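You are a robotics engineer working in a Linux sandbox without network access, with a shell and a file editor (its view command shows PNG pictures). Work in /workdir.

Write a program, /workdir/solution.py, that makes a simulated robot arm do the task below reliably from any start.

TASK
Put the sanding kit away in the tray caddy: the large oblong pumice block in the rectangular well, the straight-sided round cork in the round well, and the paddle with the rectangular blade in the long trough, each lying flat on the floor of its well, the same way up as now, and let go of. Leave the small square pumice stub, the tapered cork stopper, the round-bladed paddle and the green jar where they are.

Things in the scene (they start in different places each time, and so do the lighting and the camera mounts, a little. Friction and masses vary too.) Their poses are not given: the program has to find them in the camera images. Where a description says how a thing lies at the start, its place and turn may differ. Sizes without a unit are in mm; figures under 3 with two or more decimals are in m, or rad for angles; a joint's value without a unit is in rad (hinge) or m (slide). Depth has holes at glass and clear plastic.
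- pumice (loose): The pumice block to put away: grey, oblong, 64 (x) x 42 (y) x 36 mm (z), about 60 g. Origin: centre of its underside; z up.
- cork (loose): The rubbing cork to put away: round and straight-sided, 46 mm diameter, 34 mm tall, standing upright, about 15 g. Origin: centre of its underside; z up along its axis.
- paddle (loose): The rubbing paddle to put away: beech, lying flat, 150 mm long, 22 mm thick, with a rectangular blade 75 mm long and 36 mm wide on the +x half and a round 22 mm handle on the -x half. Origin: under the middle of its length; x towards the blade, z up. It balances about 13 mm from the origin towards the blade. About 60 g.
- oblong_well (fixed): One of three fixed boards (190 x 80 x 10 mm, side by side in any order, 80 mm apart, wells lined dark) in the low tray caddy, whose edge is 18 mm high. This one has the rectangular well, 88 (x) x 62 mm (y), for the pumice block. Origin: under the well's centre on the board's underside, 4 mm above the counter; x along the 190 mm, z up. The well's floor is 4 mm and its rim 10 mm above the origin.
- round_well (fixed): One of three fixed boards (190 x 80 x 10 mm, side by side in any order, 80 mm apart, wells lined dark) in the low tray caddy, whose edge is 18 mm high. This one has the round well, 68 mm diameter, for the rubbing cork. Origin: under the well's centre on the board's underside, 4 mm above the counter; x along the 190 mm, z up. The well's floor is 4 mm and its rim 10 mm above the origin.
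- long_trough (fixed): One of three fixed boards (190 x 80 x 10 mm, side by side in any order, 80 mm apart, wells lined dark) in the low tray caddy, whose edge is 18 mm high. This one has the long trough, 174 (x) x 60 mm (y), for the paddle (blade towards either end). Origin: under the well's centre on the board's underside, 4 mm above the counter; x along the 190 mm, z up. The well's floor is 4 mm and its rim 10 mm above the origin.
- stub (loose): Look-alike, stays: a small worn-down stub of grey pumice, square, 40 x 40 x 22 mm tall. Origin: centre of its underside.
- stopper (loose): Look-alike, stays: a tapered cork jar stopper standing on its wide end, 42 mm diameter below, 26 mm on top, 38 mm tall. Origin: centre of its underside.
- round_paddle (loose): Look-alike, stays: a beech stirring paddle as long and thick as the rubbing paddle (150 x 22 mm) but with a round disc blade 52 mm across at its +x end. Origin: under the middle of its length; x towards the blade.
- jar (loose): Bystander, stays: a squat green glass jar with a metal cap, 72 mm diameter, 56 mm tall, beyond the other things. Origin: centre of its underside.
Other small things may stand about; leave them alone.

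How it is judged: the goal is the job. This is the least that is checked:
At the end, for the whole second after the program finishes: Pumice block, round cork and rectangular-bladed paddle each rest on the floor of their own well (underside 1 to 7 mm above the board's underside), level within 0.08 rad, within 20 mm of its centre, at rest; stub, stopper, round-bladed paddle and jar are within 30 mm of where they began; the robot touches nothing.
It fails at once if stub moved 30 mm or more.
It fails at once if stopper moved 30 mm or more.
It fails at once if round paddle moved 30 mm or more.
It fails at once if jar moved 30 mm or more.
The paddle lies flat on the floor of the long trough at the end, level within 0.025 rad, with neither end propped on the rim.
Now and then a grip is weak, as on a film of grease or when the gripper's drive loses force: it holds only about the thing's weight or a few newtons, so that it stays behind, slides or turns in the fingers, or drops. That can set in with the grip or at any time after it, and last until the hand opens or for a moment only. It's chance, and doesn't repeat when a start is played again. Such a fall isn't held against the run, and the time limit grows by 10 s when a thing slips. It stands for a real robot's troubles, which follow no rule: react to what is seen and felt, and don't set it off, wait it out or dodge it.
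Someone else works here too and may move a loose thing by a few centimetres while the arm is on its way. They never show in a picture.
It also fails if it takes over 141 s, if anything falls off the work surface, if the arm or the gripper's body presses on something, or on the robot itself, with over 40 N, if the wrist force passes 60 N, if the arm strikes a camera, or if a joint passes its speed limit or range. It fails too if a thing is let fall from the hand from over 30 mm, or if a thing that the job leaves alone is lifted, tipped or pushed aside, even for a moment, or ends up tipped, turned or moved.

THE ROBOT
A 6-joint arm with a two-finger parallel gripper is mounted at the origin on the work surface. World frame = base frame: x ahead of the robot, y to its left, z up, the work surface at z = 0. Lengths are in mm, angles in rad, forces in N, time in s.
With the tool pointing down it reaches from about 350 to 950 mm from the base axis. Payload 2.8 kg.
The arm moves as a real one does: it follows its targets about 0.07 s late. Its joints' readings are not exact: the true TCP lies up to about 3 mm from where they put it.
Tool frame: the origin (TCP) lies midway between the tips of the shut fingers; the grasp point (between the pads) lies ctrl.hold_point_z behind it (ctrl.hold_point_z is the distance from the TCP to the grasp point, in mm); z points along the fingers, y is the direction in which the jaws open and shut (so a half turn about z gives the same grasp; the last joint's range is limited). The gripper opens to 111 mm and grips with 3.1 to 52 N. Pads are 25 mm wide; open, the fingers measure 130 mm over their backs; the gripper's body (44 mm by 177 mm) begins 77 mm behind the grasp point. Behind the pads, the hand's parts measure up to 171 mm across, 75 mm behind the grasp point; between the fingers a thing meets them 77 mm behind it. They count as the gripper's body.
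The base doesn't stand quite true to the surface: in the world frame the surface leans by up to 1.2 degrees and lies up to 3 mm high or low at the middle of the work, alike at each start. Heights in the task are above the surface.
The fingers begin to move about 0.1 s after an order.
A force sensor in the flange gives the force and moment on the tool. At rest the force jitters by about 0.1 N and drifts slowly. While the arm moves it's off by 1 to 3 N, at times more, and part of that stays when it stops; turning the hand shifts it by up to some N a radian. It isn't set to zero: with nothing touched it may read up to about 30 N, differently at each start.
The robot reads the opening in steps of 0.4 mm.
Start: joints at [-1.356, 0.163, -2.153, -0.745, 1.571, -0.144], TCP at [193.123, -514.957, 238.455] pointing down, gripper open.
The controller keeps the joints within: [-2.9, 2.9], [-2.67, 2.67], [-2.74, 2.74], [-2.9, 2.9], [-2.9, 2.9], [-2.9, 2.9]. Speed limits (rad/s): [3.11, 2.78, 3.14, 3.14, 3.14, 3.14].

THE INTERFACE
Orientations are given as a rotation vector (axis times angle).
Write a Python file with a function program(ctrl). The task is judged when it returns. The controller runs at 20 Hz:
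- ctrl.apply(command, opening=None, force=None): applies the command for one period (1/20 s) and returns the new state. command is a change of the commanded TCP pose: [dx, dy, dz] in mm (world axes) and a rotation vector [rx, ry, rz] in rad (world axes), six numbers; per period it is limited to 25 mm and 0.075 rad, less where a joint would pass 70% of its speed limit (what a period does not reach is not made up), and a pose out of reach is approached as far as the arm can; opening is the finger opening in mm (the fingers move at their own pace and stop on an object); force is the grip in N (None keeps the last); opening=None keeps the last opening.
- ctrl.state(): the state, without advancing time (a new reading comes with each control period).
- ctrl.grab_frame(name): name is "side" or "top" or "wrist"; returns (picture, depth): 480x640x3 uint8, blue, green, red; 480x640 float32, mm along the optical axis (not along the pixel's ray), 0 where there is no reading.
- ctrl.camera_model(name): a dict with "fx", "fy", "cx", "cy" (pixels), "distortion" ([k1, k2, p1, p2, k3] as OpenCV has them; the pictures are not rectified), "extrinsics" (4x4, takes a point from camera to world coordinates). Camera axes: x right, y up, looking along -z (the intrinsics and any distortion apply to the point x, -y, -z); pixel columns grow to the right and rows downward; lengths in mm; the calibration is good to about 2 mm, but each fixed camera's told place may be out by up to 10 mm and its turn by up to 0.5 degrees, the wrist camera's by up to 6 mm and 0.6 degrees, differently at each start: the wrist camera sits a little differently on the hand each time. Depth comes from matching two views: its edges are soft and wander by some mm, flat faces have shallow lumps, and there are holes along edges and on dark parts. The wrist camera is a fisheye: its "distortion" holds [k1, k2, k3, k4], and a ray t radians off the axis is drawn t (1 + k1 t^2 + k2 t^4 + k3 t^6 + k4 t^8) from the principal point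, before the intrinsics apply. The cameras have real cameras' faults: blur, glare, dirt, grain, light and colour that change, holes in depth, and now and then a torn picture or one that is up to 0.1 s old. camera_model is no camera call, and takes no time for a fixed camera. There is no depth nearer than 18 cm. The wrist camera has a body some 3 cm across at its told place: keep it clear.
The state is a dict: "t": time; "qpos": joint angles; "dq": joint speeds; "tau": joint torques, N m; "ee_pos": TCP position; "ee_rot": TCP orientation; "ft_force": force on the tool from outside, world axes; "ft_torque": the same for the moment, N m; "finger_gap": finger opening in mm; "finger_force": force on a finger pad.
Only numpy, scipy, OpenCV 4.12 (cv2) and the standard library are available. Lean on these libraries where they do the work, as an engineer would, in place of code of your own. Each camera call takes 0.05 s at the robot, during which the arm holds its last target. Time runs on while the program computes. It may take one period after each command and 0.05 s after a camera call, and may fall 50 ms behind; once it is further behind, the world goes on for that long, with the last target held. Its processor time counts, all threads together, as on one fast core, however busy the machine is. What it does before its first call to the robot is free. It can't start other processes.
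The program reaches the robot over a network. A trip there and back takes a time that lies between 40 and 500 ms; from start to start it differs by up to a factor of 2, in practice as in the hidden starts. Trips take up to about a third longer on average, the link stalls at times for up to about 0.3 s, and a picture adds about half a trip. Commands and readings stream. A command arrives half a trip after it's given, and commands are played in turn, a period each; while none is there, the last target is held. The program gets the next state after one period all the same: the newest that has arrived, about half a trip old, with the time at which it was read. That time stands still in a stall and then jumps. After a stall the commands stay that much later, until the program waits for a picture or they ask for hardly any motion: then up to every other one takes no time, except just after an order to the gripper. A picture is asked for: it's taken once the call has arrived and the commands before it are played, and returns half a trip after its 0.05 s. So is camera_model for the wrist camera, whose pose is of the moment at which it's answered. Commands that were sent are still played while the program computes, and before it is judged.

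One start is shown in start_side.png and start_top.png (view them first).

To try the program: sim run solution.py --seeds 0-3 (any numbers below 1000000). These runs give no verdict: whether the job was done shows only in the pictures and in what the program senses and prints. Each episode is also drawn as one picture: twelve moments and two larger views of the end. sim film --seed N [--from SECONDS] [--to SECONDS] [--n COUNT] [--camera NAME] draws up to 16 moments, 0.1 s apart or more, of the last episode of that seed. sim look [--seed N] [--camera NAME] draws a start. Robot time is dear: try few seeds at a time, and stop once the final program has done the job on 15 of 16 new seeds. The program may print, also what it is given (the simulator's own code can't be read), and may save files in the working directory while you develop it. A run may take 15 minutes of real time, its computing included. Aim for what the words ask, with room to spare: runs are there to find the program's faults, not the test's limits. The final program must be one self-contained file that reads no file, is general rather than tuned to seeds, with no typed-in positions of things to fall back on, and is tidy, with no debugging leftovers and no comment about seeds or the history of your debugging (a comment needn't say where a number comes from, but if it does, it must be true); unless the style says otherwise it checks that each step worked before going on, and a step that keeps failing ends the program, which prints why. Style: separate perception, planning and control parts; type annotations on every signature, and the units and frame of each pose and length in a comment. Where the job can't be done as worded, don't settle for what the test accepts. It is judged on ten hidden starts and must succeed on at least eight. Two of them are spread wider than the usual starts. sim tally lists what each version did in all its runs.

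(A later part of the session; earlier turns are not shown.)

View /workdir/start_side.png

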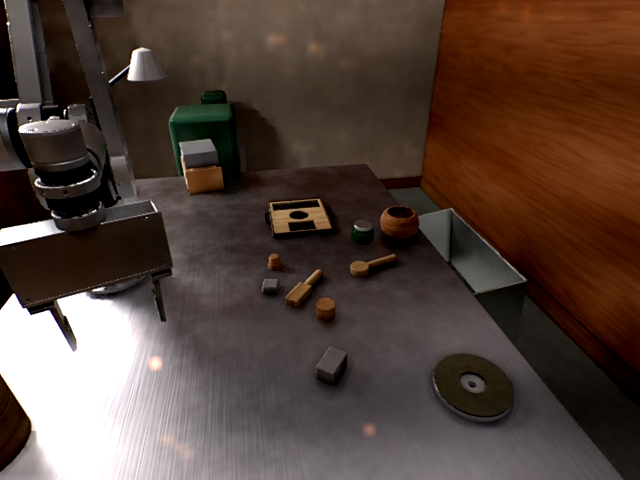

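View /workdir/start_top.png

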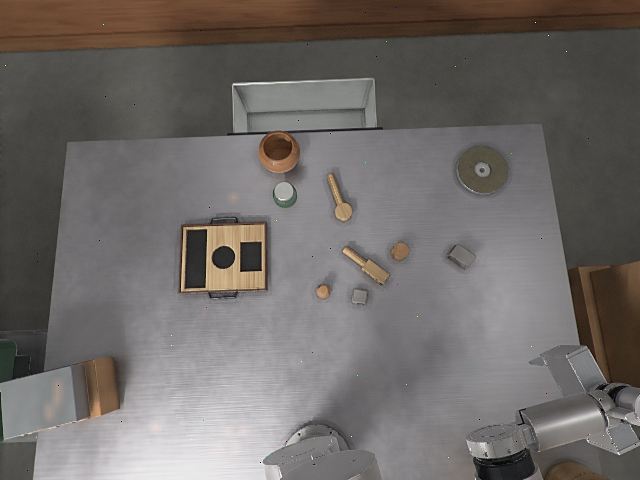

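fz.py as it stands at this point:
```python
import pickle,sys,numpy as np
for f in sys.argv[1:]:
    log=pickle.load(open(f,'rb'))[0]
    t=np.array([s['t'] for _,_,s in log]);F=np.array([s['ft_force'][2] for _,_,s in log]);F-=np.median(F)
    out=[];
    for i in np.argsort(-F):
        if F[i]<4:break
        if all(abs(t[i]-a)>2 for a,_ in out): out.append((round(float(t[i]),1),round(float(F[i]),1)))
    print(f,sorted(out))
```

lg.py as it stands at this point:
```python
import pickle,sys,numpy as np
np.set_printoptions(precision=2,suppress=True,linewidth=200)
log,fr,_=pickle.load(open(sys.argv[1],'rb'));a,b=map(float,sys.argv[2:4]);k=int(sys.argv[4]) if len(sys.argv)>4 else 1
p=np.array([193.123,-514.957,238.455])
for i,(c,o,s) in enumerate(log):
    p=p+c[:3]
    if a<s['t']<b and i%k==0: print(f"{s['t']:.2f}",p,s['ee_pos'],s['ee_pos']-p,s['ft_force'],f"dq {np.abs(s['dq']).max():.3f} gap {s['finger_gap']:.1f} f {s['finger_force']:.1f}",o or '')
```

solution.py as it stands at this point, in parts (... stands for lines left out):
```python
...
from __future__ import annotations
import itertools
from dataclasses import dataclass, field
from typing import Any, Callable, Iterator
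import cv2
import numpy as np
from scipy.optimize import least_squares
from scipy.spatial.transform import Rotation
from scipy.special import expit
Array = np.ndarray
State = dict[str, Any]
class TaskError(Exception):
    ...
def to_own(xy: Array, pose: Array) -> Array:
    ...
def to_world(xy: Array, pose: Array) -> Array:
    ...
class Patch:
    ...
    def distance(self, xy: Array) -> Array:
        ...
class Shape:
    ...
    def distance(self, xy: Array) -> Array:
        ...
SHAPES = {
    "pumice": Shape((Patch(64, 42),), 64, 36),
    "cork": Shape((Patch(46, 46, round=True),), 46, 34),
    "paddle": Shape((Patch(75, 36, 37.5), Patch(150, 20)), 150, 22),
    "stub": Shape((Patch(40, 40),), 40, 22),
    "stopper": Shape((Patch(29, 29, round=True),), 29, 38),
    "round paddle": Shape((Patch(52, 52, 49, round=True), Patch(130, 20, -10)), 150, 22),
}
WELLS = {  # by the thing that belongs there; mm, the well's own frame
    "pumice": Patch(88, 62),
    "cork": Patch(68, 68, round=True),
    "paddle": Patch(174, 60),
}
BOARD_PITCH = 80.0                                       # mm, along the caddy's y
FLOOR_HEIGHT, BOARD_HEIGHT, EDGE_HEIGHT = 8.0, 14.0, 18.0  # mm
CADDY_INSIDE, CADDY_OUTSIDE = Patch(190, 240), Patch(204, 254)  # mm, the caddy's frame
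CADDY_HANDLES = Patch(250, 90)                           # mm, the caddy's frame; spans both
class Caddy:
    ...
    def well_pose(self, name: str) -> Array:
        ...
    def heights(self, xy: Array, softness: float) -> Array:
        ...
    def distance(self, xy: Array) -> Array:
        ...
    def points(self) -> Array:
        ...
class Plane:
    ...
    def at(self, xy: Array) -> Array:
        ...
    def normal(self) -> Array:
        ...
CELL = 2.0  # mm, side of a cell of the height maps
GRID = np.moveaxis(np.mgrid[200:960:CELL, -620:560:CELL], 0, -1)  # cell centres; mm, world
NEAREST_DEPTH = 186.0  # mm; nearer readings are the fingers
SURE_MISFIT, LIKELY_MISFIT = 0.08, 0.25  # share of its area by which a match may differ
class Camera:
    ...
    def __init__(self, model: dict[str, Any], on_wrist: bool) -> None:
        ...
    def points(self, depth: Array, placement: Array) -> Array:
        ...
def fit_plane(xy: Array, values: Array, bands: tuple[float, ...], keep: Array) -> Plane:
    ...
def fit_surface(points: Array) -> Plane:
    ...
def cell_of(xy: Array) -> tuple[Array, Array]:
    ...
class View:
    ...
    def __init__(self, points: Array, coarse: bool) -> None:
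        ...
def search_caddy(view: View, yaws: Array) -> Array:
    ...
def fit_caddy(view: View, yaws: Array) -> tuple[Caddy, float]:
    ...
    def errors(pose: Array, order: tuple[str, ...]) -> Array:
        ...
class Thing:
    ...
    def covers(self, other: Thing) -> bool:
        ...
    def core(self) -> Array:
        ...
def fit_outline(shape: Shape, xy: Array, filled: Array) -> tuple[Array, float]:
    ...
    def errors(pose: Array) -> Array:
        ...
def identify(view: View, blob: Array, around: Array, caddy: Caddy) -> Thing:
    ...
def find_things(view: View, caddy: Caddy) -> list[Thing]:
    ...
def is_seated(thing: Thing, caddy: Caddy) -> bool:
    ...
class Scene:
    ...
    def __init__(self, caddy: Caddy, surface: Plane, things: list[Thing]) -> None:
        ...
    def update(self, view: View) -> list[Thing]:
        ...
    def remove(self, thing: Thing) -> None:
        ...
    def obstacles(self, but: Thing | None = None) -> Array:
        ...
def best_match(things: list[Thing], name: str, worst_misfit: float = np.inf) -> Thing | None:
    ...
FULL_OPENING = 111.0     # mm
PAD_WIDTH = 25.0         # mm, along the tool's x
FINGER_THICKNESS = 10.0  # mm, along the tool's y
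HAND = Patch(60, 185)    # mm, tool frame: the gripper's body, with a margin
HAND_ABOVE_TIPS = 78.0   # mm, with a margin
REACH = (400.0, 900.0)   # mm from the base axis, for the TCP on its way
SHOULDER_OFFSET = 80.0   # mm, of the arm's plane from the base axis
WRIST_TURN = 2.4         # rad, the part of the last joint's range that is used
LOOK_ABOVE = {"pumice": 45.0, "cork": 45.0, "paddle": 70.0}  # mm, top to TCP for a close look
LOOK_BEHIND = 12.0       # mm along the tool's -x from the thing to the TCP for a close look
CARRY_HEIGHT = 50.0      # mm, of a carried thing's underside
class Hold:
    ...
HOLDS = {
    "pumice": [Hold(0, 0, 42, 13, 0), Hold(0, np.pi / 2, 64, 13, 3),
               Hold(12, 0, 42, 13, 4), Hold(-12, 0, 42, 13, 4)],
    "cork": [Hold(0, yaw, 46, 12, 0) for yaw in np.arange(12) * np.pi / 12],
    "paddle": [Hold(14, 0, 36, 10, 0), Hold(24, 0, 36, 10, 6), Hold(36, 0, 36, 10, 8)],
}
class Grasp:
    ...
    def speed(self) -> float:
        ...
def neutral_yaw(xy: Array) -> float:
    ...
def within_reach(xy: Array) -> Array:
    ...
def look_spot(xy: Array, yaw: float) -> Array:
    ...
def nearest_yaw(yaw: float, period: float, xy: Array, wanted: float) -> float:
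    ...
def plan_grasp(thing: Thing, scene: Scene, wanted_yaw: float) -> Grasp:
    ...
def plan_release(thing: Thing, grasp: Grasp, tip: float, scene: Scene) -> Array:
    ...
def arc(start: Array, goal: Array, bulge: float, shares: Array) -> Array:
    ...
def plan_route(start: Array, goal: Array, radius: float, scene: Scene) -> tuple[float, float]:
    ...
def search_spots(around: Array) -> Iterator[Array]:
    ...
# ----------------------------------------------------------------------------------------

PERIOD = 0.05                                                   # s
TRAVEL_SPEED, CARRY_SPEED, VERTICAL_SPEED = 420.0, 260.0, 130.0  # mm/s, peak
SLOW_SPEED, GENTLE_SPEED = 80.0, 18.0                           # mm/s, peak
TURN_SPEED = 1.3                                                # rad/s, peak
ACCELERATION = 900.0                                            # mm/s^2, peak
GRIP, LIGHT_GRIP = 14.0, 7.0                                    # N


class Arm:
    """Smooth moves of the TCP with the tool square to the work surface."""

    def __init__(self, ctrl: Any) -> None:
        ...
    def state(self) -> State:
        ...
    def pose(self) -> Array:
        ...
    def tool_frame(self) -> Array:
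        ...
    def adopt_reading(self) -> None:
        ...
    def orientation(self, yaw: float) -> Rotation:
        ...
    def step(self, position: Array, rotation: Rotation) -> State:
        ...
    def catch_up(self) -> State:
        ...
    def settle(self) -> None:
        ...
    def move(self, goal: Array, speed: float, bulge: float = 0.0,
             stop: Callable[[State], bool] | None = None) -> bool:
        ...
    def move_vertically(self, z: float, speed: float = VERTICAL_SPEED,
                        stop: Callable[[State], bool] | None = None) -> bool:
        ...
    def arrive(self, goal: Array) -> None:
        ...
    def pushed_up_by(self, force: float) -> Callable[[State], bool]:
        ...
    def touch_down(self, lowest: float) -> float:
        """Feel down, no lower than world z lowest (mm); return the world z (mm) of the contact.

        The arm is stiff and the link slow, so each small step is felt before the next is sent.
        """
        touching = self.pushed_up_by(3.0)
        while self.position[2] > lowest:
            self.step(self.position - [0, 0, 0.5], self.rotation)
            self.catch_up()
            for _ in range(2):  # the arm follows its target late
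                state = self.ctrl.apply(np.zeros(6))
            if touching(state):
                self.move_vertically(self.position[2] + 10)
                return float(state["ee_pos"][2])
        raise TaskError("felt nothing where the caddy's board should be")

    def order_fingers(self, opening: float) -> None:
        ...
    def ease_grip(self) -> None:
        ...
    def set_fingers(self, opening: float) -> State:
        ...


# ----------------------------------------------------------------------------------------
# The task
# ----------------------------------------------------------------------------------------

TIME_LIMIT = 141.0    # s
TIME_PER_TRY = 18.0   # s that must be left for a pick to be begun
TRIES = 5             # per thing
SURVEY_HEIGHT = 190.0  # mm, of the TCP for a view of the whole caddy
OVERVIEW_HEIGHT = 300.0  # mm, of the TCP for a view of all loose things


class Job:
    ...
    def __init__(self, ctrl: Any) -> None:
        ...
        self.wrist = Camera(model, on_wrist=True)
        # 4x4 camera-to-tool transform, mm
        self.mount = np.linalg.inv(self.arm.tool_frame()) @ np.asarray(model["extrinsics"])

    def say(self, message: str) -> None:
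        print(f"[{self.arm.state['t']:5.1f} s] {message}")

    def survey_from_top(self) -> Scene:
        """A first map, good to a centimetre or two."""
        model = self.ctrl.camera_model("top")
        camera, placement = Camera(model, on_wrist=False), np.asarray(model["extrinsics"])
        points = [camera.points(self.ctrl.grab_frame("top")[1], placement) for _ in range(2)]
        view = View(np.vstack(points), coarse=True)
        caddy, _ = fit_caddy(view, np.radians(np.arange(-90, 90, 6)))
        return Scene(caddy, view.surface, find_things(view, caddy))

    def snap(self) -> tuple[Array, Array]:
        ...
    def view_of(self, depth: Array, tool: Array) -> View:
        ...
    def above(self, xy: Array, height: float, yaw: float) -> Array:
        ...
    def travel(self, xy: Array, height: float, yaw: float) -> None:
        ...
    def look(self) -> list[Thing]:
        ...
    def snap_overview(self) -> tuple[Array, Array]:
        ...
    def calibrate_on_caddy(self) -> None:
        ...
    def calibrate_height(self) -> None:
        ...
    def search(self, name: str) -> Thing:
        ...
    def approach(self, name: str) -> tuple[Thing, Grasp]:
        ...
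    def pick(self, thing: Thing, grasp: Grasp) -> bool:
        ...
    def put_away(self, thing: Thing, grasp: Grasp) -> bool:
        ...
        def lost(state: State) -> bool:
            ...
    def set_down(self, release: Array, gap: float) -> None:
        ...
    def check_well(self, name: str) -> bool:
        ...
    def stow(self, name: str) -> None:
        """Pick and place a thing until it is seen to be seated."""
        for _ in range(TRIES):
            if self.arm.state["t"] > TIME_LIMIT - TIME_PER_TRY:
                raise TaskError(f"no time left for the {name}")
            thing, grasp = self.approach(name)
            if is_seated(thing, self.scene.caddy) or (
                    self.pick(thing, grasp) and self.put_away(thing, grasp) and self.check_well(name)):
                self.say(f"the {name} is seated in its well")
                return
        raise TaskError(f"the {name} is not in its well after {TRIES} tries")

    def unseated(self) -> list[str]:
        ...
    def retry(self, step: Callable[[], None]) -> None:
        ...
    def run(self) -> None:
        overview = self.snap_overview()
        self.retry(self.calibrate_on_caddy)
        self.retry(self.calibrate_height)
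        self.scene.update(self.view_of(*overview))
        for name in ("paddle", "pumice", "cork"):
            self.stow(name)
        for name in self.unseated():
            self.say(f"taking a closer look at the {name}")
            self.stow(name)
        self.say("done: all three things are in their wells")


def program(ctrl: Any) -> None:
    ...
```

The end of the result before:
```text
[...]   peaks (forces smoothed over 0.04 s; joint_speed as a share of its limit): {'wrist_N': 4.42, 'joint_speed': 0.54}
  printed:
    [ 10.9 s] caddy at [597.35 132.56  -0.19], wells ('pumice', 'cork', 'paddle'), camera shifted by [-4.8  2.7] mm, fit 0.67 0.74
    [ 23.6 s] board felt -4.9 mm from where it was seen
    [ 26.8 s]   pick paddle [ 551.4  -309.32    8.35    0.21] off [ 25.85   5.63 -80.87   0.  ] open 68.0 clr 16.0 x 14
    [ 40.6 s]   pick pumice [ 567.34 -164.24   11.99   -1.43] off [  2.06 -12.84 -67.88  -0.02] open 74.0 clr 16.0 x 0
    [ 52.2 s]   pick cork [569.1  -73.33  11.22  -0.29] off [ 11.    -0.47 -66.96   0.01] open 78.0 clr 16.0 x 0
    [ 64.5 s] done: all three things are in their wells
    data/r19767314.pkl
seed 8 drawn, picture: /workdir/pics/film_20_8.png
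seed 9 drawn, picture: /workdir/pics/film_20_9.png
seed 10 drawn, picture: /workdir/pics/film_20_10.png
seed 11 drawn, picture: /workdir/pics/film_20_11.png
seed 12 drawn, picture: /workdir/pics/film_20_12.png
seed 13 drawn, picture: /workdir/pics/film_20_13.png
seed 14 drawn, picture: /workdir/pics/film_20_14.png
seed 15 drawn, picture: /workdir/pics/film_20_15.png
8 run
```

```bash
cd /workdir; python3 fz.py data/r197*.pkl; python3 lg.py data/r19722339.pkl 21.5 23.6; cat > wk.py <<'E'
import pickle,sys,numpy as np
for f in sys.argv[1:]:
    log=pickle.load(open(f,'rb'))[0]; o=111;ev=[];held=False
    for c,op,s in log:
        if op is not None:o=op;held=False
        if o==0 and s['finger_gap']>20 and s['finger_force']>1: held=True
        if held and s['finger_force']<6.3: ev.append((round(s['t'],1),round(s['finger_force'],1),round(s['finger_gap']),round(s['ee_pos'][2])))
    print(f,ev[::4])
E
python3 wk.py data/r19[2-7]*.pkl
```

View /workdir/pics/film_20_9.png

```text
data/r19712048.pkl [(23.1, 21.5)]
data/r19712273.pkl [(22.7, 8.4)]
data/r19720822.pkl [(22.2, 23.4)]
data/r19722339.pkl [(23.3, 26.9)]
data/r19758199.pkl [(23.3, 15.6)]
data/r19759882.pkl [(24.1, 12.6), (30.3, 8.5)]
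data/r19767314.pkl [(23.4, 4.1)]
data/r19769978.pkl [(27.0, 14.3)]
21.52 [591.01 176.73  16.94] [591.33 177.23  17.53] [0.32 0.5  0.59] [-7.89 -1.44 -9.26] dq 0.011 gap 0.4 f 0.0 
21.55 [591.01 176.73  16.94] [591.37 177.23  17.56] [0.36 0.5  0.62] [-7.88 -1.35 -9.37] dq 0.001 gap 0.4 f 0.0 
21.63 [591.01 176.73  16.44] [591.36 177.24  17.56] [0.35 0.51 1.12] [-7.88 -1.6  -9.3 ] dq 0.001 gap 0.4 f 0.0 
21.82 [591.01 176.73  16.44] [591.08 177.19  16.92] [0.07 0.46 0.48] [-7.37 -1.59 -9.13] dq 0.022 gap 0.4 f 0.0 
21.89 [591.01 176.73  16.44] [590.7  177.13  16.1 ] [-0.31  0.4  -0.34] [-7.28 -1.24 -9.01] dq 0.016 gap 0.4 f 0.0 
21.93 [591.01 176.73  15.94] [590.56 177.11  15.8 ] [-0.45  0.38 -0.14] [-7.77 -1.51 -9.36] dq 0.008 gap 0.4 f 0.0 
22.12 [591.01 176.73  15.94] [590.92 177.16  16.08] [-0.09  0.43  0.15] [-7.31 -1.53 -9.42] dq 0.023 gap 0.4 f 0.0 
22.19 [591.01 176.73  15.94] [591.04 177.19  16.2 ] [0.02 0.46 0.27] [-7.45 -1.17 -9.17] dq 0.002 gap 0.4 f 0.0 
22.23 [591.01 176.73  15.44] [591.03 177.18  16.2 ] [0.02 0.45 0.76] [-7.88 -1.46 -9.46] dq 0.002 gap 0.4 f 0.0 
22.41 [591.01 176.73  15.44] [591.05 176.66  15.9 ] [ 0.04 -0.07  0.46] [-7.72 -0.94 -8.98] dq 0.016 gap 0.4 f 0.0 
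22.49 [591.01 176.73  15.44] [590.75 176.36  15.1 ] [-0.26 -0.37 -0.34] [-7.37 -1.74 -9.11] dq 0.013 gap 0.4 f 0.0 
22.53 [591.01 176.73  14.94] [590.68 176.34  14.91] [-0.33 -0.39 -0.03] [-8.82 -1.78 -6.04] dq 0.002 gap 0.4 f 1.4 
22.77 [591.01 176.73  14.94] [590.84 176.37  15.02] [-0.17 -0.36  0.09] [-7.65 -1.77 -8.99] dq 0.001 gap 0.4 f 0.0 
22.84 [591.01 176.73  14.94] [590.85 176.37  15.03] [-0.17 -0.36  0.09] [-7.69 -1.78 -9.05] dq 0.001 gap 0.4 f 0.0 
22.90 [591.01 176.73  14.44] [591.01 176.39  15.19] [-0.   -0.34  0.75] [-7.86 -1.27 -9.07] dq 0.029 gap 0.4 f 0.0 
23.07 [591.01 176.73  14.44] [591.37 176.46  15.02] [ 0.36 -0.27  0.58] [-7.91 -1.99 -9.15] dq 0.020 gap 0.4 f 0.0 
23.14 [591.01 176.73  14.44] [591.49 176.48  14.82] [ 0.48 -0.25  0.39] [-31.74  -6.83  17.24] dq 0.005 gap 0.4 f 13.4 
23.18 [591.01 176.73  15.39] [591.48 176.47  14.82] [ 0.47 -0.26 -0.57] [-31.78  -6.76  17.03] dq 0.002 gap 0.4 f 13.4 
23.22 [591.01 176.73  17.89] [591.48 176.47  14.83] [ 0.47 -0.26 -3.07] [-31.88  -6.64  17.34] dq 0.001 gap 0.4 f 13.5 
23.28 [591.01 176.73  20.98] [591.49 176.47  14.83] [ 0.48 -0.26 -6.15] [-32.02  -6.75  17.57] dq 0.001 gap 0.4 f 13.5 
23.34 [591.01 176.73  23.48] [591.48 176.47  14.82] [ 0.47 -0.26 -8.66] [-31.85  -6.68  17.31] dq 0.001 gap 0.4 f 13.5 
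23.38 [591.01 176.73  24.44] [591.48 176.46  14.83] [ 0.47 -0.27 -9.61] [-31.21  -6.47  15.96] dq 0.004 gap 0.4 f 12.9 
23.56 [591.01 176.73  25.08] [592.52 176.64  20.85] [ 1.51 -0.09 -4.23] [-7.86 -1.61 -9.07] dq 0.124 gap 0.4 f 0.0 
data/r19278354.pkl []
data/r19288475.pkl []
data/r19288697.pkl []
data/r19294357.pkl [(40.7, 6.0, 42, 8)]
data/r19324443.pkl [(48.5, 5.9, 42, 63)]
data/r19330283.pkl []
data/r19610549.pkl []
data/r19622829.pkl []
data/r19712048.pkl []
data/r19712273.pkl []
data/r19720822.pkl [(28.3, 3.4, 36, 8), (47.6, 2.3, 42, 11)]
data/r19722339.pkl [(47.9, 4.4, 42, 10), (53.1, 4.0, 42, 9)]
data/r19758199.pkl []
data/r19759882.pkl []
data/r19767314.pkl []
data/r19769978.pkl []
```

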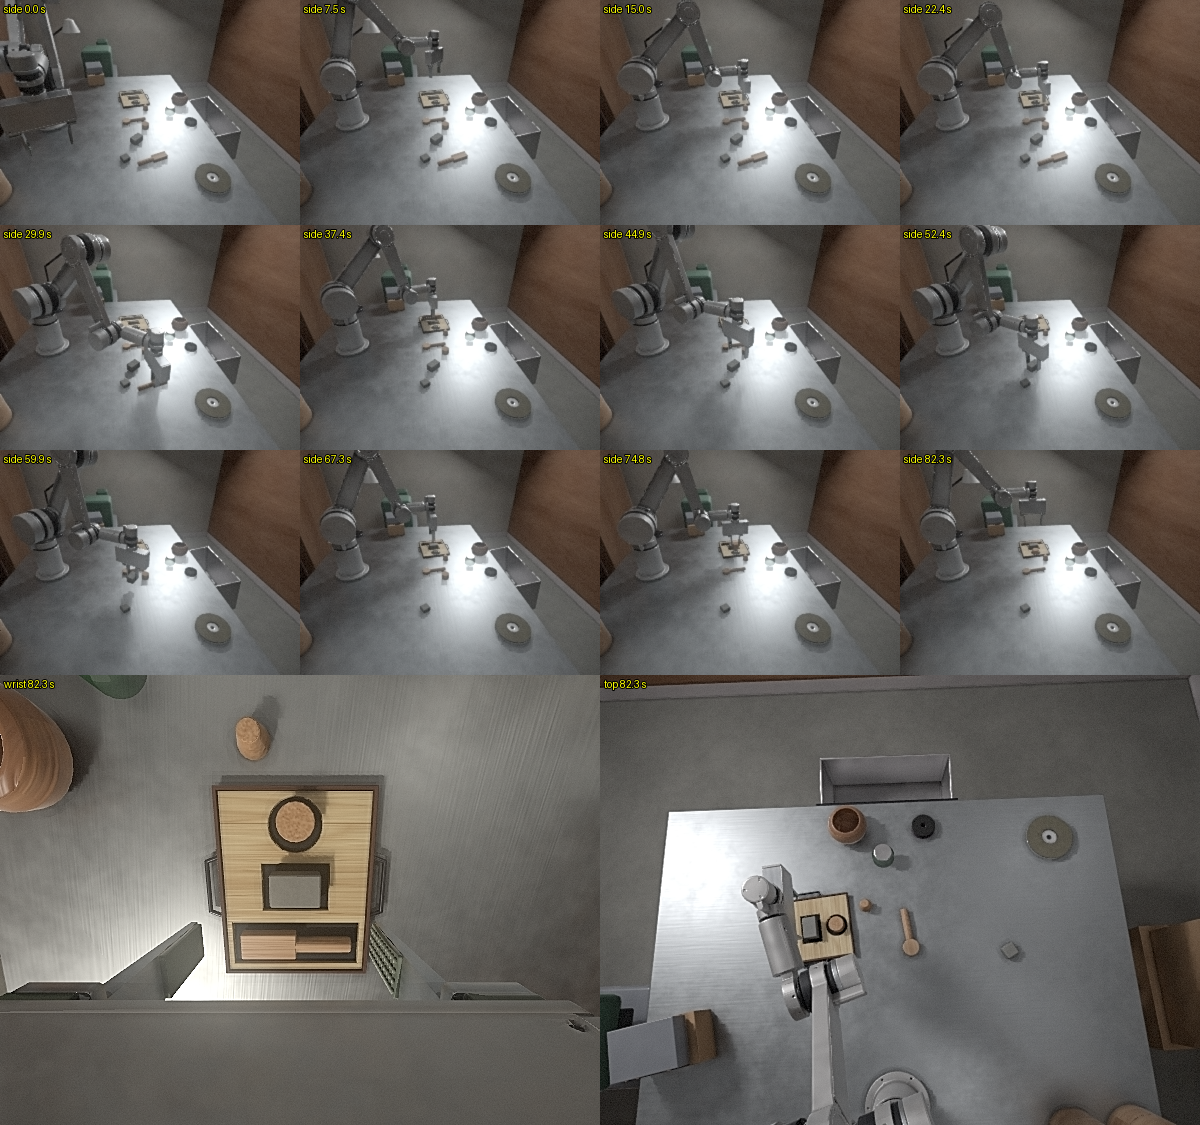

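```bash
cd /workdir; python3 - <<'E'
exec(open('ed.py').read())
between("        touching = self.pushed_up_by(3.0)","        raise TaskError(\"felt nothing","""        pushed = self.pushed_up_by(3.0)
        while self.position[2] > lowest:
            self.step(self.position - [0, 0, TOUCH_STEP], self.rotation)
            self.catch_up()
            for _ in range(2):  # the arm follows its target late
                state = self.ctrl.apply(np.zeros(6))
                if pushed(state) or state["finger_force"] > 1.0:
                    self.move_vertically(self.position[2] + 10)
                    return float(state["ee_pos"][2])
""")
rep("""GRIP, LIGHT_GRIP""","""TOUCH_STEP = 0.3                                                # mm
GRIP, LIGHT_GRIP""")
rep("TRIES = 5 ","TRIES = 6 ")
rep("""        for name in self.unseated():
            self.say(f"taking a closer look at the {name}")
            self.stow(name)
""","""        if self.time_left() > TIME_PER_TRY:
            for name in self.unseated():
                self.say(f"taking a closer look at the {name}")
                self.stow(name)
""")
rep("""self.arm.state["t"] > TIME_LIMIT - TIME_PER_TRY""","self.time_left() < TIME_PER_TRY")
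rep("""    def survey_from_top(""","""    def time_left(self) -> float:
        return TIME_LIMIT - self.arm.state["t"]

    def survey_from_top(""")
rep("TIME_PER_TRY = 18.0","TIME_PER_TRY = 12.0")
save()
E
cat > inj.py <<'E'

_pr=plan_release; _n={}
def plan_release(thing,grasp,tip,scene):
    r=_pr(thing,grasp,tip,scene); _n[thing.name]=_n.get(thing.name,0)+1
    if _n[thing.name]==1:
        d={'paddle':(-135,70),'pumice':(-108,-80),'cork':(110,75)}[thing.name]
        r[:2]=to_world(np.array(d,float),scene.caddy.pose); r[2]+=17
        print('INJECT',thing.name)
    return r
E
cat dbg.py inj.py > dbg2.py; sim run dbg2.py --seeds 11,14 | cut -c1-260
```

```text
seed 11: ran (127.03 s, 1.73 s of it while the program computed)
  peaks (forces smoothed over 0.04 s; joint_speed as a share of its limit): {'wrist_N': 13.71, 'joint_speed': 0.54}
  printed:
    [ 11.8 s] caddy at [574.59 141.08  -0.19], wells ('pumice', 'paddle', 'cork'), camera shifted by [-0.6 -4.8] mm, fit 0.78 0.76
    [ 26.5 s] board felt +1.4 mm from where it was seen
    [ 29.6 s]   see paddle [ 537.89 -161.17    0.15] m0.00 h21.6; round paddle [ 623.53 -329.68    3.06] m0.02 h21.5
    [ 29.6 s]   pick paddle [ 551.73 -159.04    8.64    0.15] off [ 26.27   3.39 -81.15  -0.  ] open 68.0 clr 16.0 x 14
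    [ 32.6 s]   grip 35.7 14.0 err [-0.08 -0.28  0.15]
    INJECT paddle
    [ 41.6 s]   see stub [490.34 228.93   1.42] m0.21 h40.2; pumice [543.05 -72.59   0.51] m0.00 h35.9
    [ 43.5 s]   see paddle [436.61 239.    -0.19] m0.09 h31.9; pumice [543.09 -71.49   0.5 ] m0.01 h35.9
    [ 45.5 s]   see paddle [438.3  238.35  -0.19] m0.00 h32.1
    [ 45.5 s]   pick paddle [452.03 235.65  20.33  -0.19] off [ 27.21  -5.63 -80.13  -0.  ] open 68.0 clr 16.0 x 14
    [ 48.5 s]   grip 35.7 14.0 err [-0.22 -0.57  0.07]
    [ 55.8 s]   see paddle [575.52 140.31  -0.19] m0.00 h29.6 WELL [ 1.05 -0.58] sl [ 0.62 -0.25]; pumice [542.84 -72.46   0.5 ] m0.00 h35.8
    [ 55.8 s] the paddle is seated in its well
    [ 57.9 s]   see pumice [542.74 -68.91   0.5 ] m0.00 h35.9
    [ 57.9 s]   pick pumice [542.74 -68.91  11.85   0.5 ] off [ 10.41   9.33 -67.66  -0.  ] open 74.0 clr 16.0 x 0
    [ 60.7 s]   grip 41.8 14.0 err [-0.19 -0.27 -0.07]
    INJECT pumice
    [ 67.7 s]   see 
    [ 69.6 s]   see pumice [430.63  85.98   2.96] m0.09 h44.8; paddle [575.03 141.32  -0.18] m0.00 h29.6 WELL [0.38 0.32] sl [ 0.76 -0.05]
    [ 71.5 s]   see pumice [431.5   87.03   2.96] m0.00 h45.0
    [ 71.6 s]   pick pumice [431.5   87.03  19.18  -0.19] off [ 12.67  -1.14 -68.26  -0.  ] open 74.0 clr 16.0 x 0
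    [ 74.3 s]   grip 41.8 14.0 err [-0.33 -0.56 -0.  ]
    [ 81.2 s]   see pumice [568.99  60.5    2.96] m0.00 h46.7 WELL [ 9.62 -0.2 ] sl [ 9.23 -1.39]
    [ 82.7 s]   see pumice [568.87  60.08   2.96] m0.00 h46.7 WELL [ 9.59 -0.63] sl [ 9.77 -1.61]
    [ 82.7 s]   pick pumice [568.87  60.08  23.51  -0.18] off [ 11.69  -2.59 -68.12  -0.  ] open 74.0 clr 15.5 x 0
    [ 85.4 s]   grip 41.8 14.0 err [-0.26 -0.77 -0.13]
    [ 91.9 s]   see pumice [561.94  61.75   2.96] m0.00 h43.9 WELL [ 2.46 -0.29] sl [0.17 0.04]
    [ 91.9 s] the pumice is seated in its well
    [ 94.2 s]   see stopper [ 432.58 -363.61    3.14] m0.00 h37.9; cork [ 524.22 -240.09    2.36] m0.00 h34.0
    [ 94.2 s]   pick cork [ 524.22 -240.09   10.1    -0.79] off [  8.54  -6.37 -66.29   0.01] open 78.0 clr 16.0 x 0
    [ 96.7 s]   grip 45.2 14.0 err [-0.27 -0.36 -0.16]
    INJECT cork
    [105.7 s]   see cork [711.9  191.39  -1.2 ] m0.03 h42.6
    [107.9 s]   see cork [710.11 190.5    0.03] m0.07 h43.7
    [107.9 s]   pick cork [710.11 190.5   25.12   1.34] off [  0.03  10.97 -65.71  -0.08] open 78.0 clr 16.0 x 0
    [110.7 s] poor grip on the cork: 53.6 mm, 14.0 N
    [112.5 s]   grip 77.9 0.0 err [ 1.35 -0.16 56.1 ]
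    [114.3 s]   see cork [713.72 189.2    1.64] m0.03 h42.1
    [114.3 s]   pick cork [713.72 189.2   27.58   1.38] off [  6.37  10.38 -64.3    0.04] open 78.0 clr 16.0 x 0
    [116.9 s]   grip 50.5 13.0 err [-0.12 -0.37 -0.07]
    [123.9 s]   see cork [586.05 221.43   1.7 ] m0.00 h42.0 WELL [-3.83  1.08] sl [ 0.16 -0.23]
    [123.9 s] the cork is seated in its well
    [125.6 s]   see paddle [576.11 140.44  -0.19] m0.00 h29.6 WELL [ 1.61 -0.34] sl [ 0.7  -0.37]; pumice [562.18  59.59   2.95] m0.00 h43.9 WELL [ 3.1  -2.37] sl [-0.56 -0.26]; cork [586.38 223.7   -1.34] m0.00 h42.0 WELL [-3.93  3.36] sl [ 0.31 -0.1 ]
    [125.6 s] done: all three things are in their wells
    data/r19912381.pkl
seed 14: ran (132.33 s, 1.68 s of it while the program computed)
  peaks (forces smoothed over 0.04 s; joint_speed as a share of its limit): {'wrist_N': 13.2, 'joint_speed': 0.62}
  printed:
    [ 11.7 s] caddy at [612.81 275.12   0.15], wells ('paddle', 'cork', 'pumice'), camera shifted by [ 2.6 -3. ] mm, fit 0.79 0.77
    [ 33.5 s] board felt -2.4 mm from where it was seen
    [ 37.1 s]   see paddle [510.1   -4.43   1.76] m0.00 h21.6
    [ 37.1 s]   pick paddle [507.51   9.33   8.19  -1.38] off [  0.54   0.98 -82.44   0.  ] open 68.0 clr 16.0 x 14
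    [ 40.1 s]   grip 35.7 14.0 err [-0.18 -0.15  0.14]
    INJECT paddle
    [ 48.6 s]   see 
    [ 50.1 s]   see 
    [ 51.9 s]   see paddle [474.81 325.97  -3.  ] m0.11 h34.1
    [ 54.1 s]   see paddle [479.31 326.15  -3.  ] m0.00 h35.0
    [ 54.2 s]   pick paddle [465.46 324.12  23.23   0.15] off [  2.53  -0.17 -80.66   0.01] open 68.0 clr 16.0 x 14
    [ 57.0 s]   grip 35.7 14.0 err [-0.06 -0.55  0.16]
    [ 64.2 s]   see paddle [625.73 196.05  -3.  ] m0.00 h29.6 WELL [ 1.32 -0.11] sl [-0.51 -0.37]
    [ 64.2 s] the paddle is seated in its well
    [ 67.0 s]   see pumice [ 484.66 -250.12    3.08] m0.00 h35.9
    [ 67.0 s]   pick pumice [ 484.66 -250.12    9.73   -0.06] off [ 11.99   0.72 -68.85  -0.01] open 74.0 clr 13.4 x 0
    [ 69.9 s]   grip 41.8 14.0 err [ 0.1   0.29 -0.03]
    INJECT pumice
    [ 79.0 s]   see 
    [ 80.7 s]   see 
    [ 82.2 s]   see cork [508.79 173.9   -0.3 ] m0.16 h50.1
    [ 84.3 s]   see pumice [498.28 175.02   0.14] m0.03 h45.9
    [ 86.3 s]   see pumice [497.8  176.54   0.14] m0.00 h45.5
    [ 86.3 s]   pick pumice [497.8  176.54  21.17   0.14] off [ 11.39   3.25 -69.2   -0.  ] open 74.0 clr 16.0 x 0
    [ 89.1 s]   grip 41.8 14.0 err [-0.36 -0.45 -0.19]
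    [ 96.6 s]   see pumice [610.78 356.     0.16] m0.00 h46.6 WELL [9.73 0.32] sl [9.3  1.53]
    [ 98.3 s]   see pumice [611.28 355.88   0.14] m0.00 h46.6 WELL [10.21  0.13] sl [9.44 1.47]
    [ 98.3 s]   pick pumice [611.28 355.88  25.88   0.14] off [ 12.35   1.78 -67.92  -0.01] open 74.0 clr 16.0 x 0
    [101.1 s]   grip 41.8 14.0 err [-0.04 -0.87 -0.13]
    [107.8 s]   see pumice [603.06 354.46   0.15] m0.00 h43.9 WELL [ 1.87 -0.08] sl [-0.05 -0.3 ]
    [107.8 s] the pumice is seated in its well
    [110.8 s]   see stopper [ 356.41 -318.92   -2.14] m0.08 h34.9; cork [ 457.98 -169.47   -3.14] m0.00 h33.9
    [110.8 s]   pick cork [ 457.98 -169.47    8.41    0.  ] off [ 11.96  -1.72 -67.83   0.19] open 78.0 clr 16.0 x 0
    [113.6 s]   grip 45.2 14.0 err [-0.16  0.28 -0.2 ]
    INJECT cork
    [124.1 s]   see pumice [602.93 355.71   0.15] m0.00 h43.9 WELL [1.92 1.17] sl [ 0.09 -0.16]; cork [725.35 370.3    1.35] m0.01 h42.2
    [126.4 s]   see pumice [601.21 352.79   0.15] m0.00 h43.9 WELL [-0.2  -1.47] sl [ 0.13 -0.09]; cork [724.32 366.99   0.21] m0.07 h43.5
    [126.4 s]   pick cork [724.32 366.99  25.89   1.78] off [ -4.58   8.15 -65.76  -0.09] open 78.0 clr 16.0 x 0
    [129.0 s] poor grip on the cork: 53.6 mm, 14.0 N
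    [130.7 s]   grip 77.9 0.0 err [ 1.29  0.51 50.45]
    giving up: no time left for the cork
    data/r19917990.pkl
seed 11 drawn, picture: /workdir/pics/film_22_11.png
seed 14 drawn, picture: /workdir/pics/film_22_14.png
2 run
```

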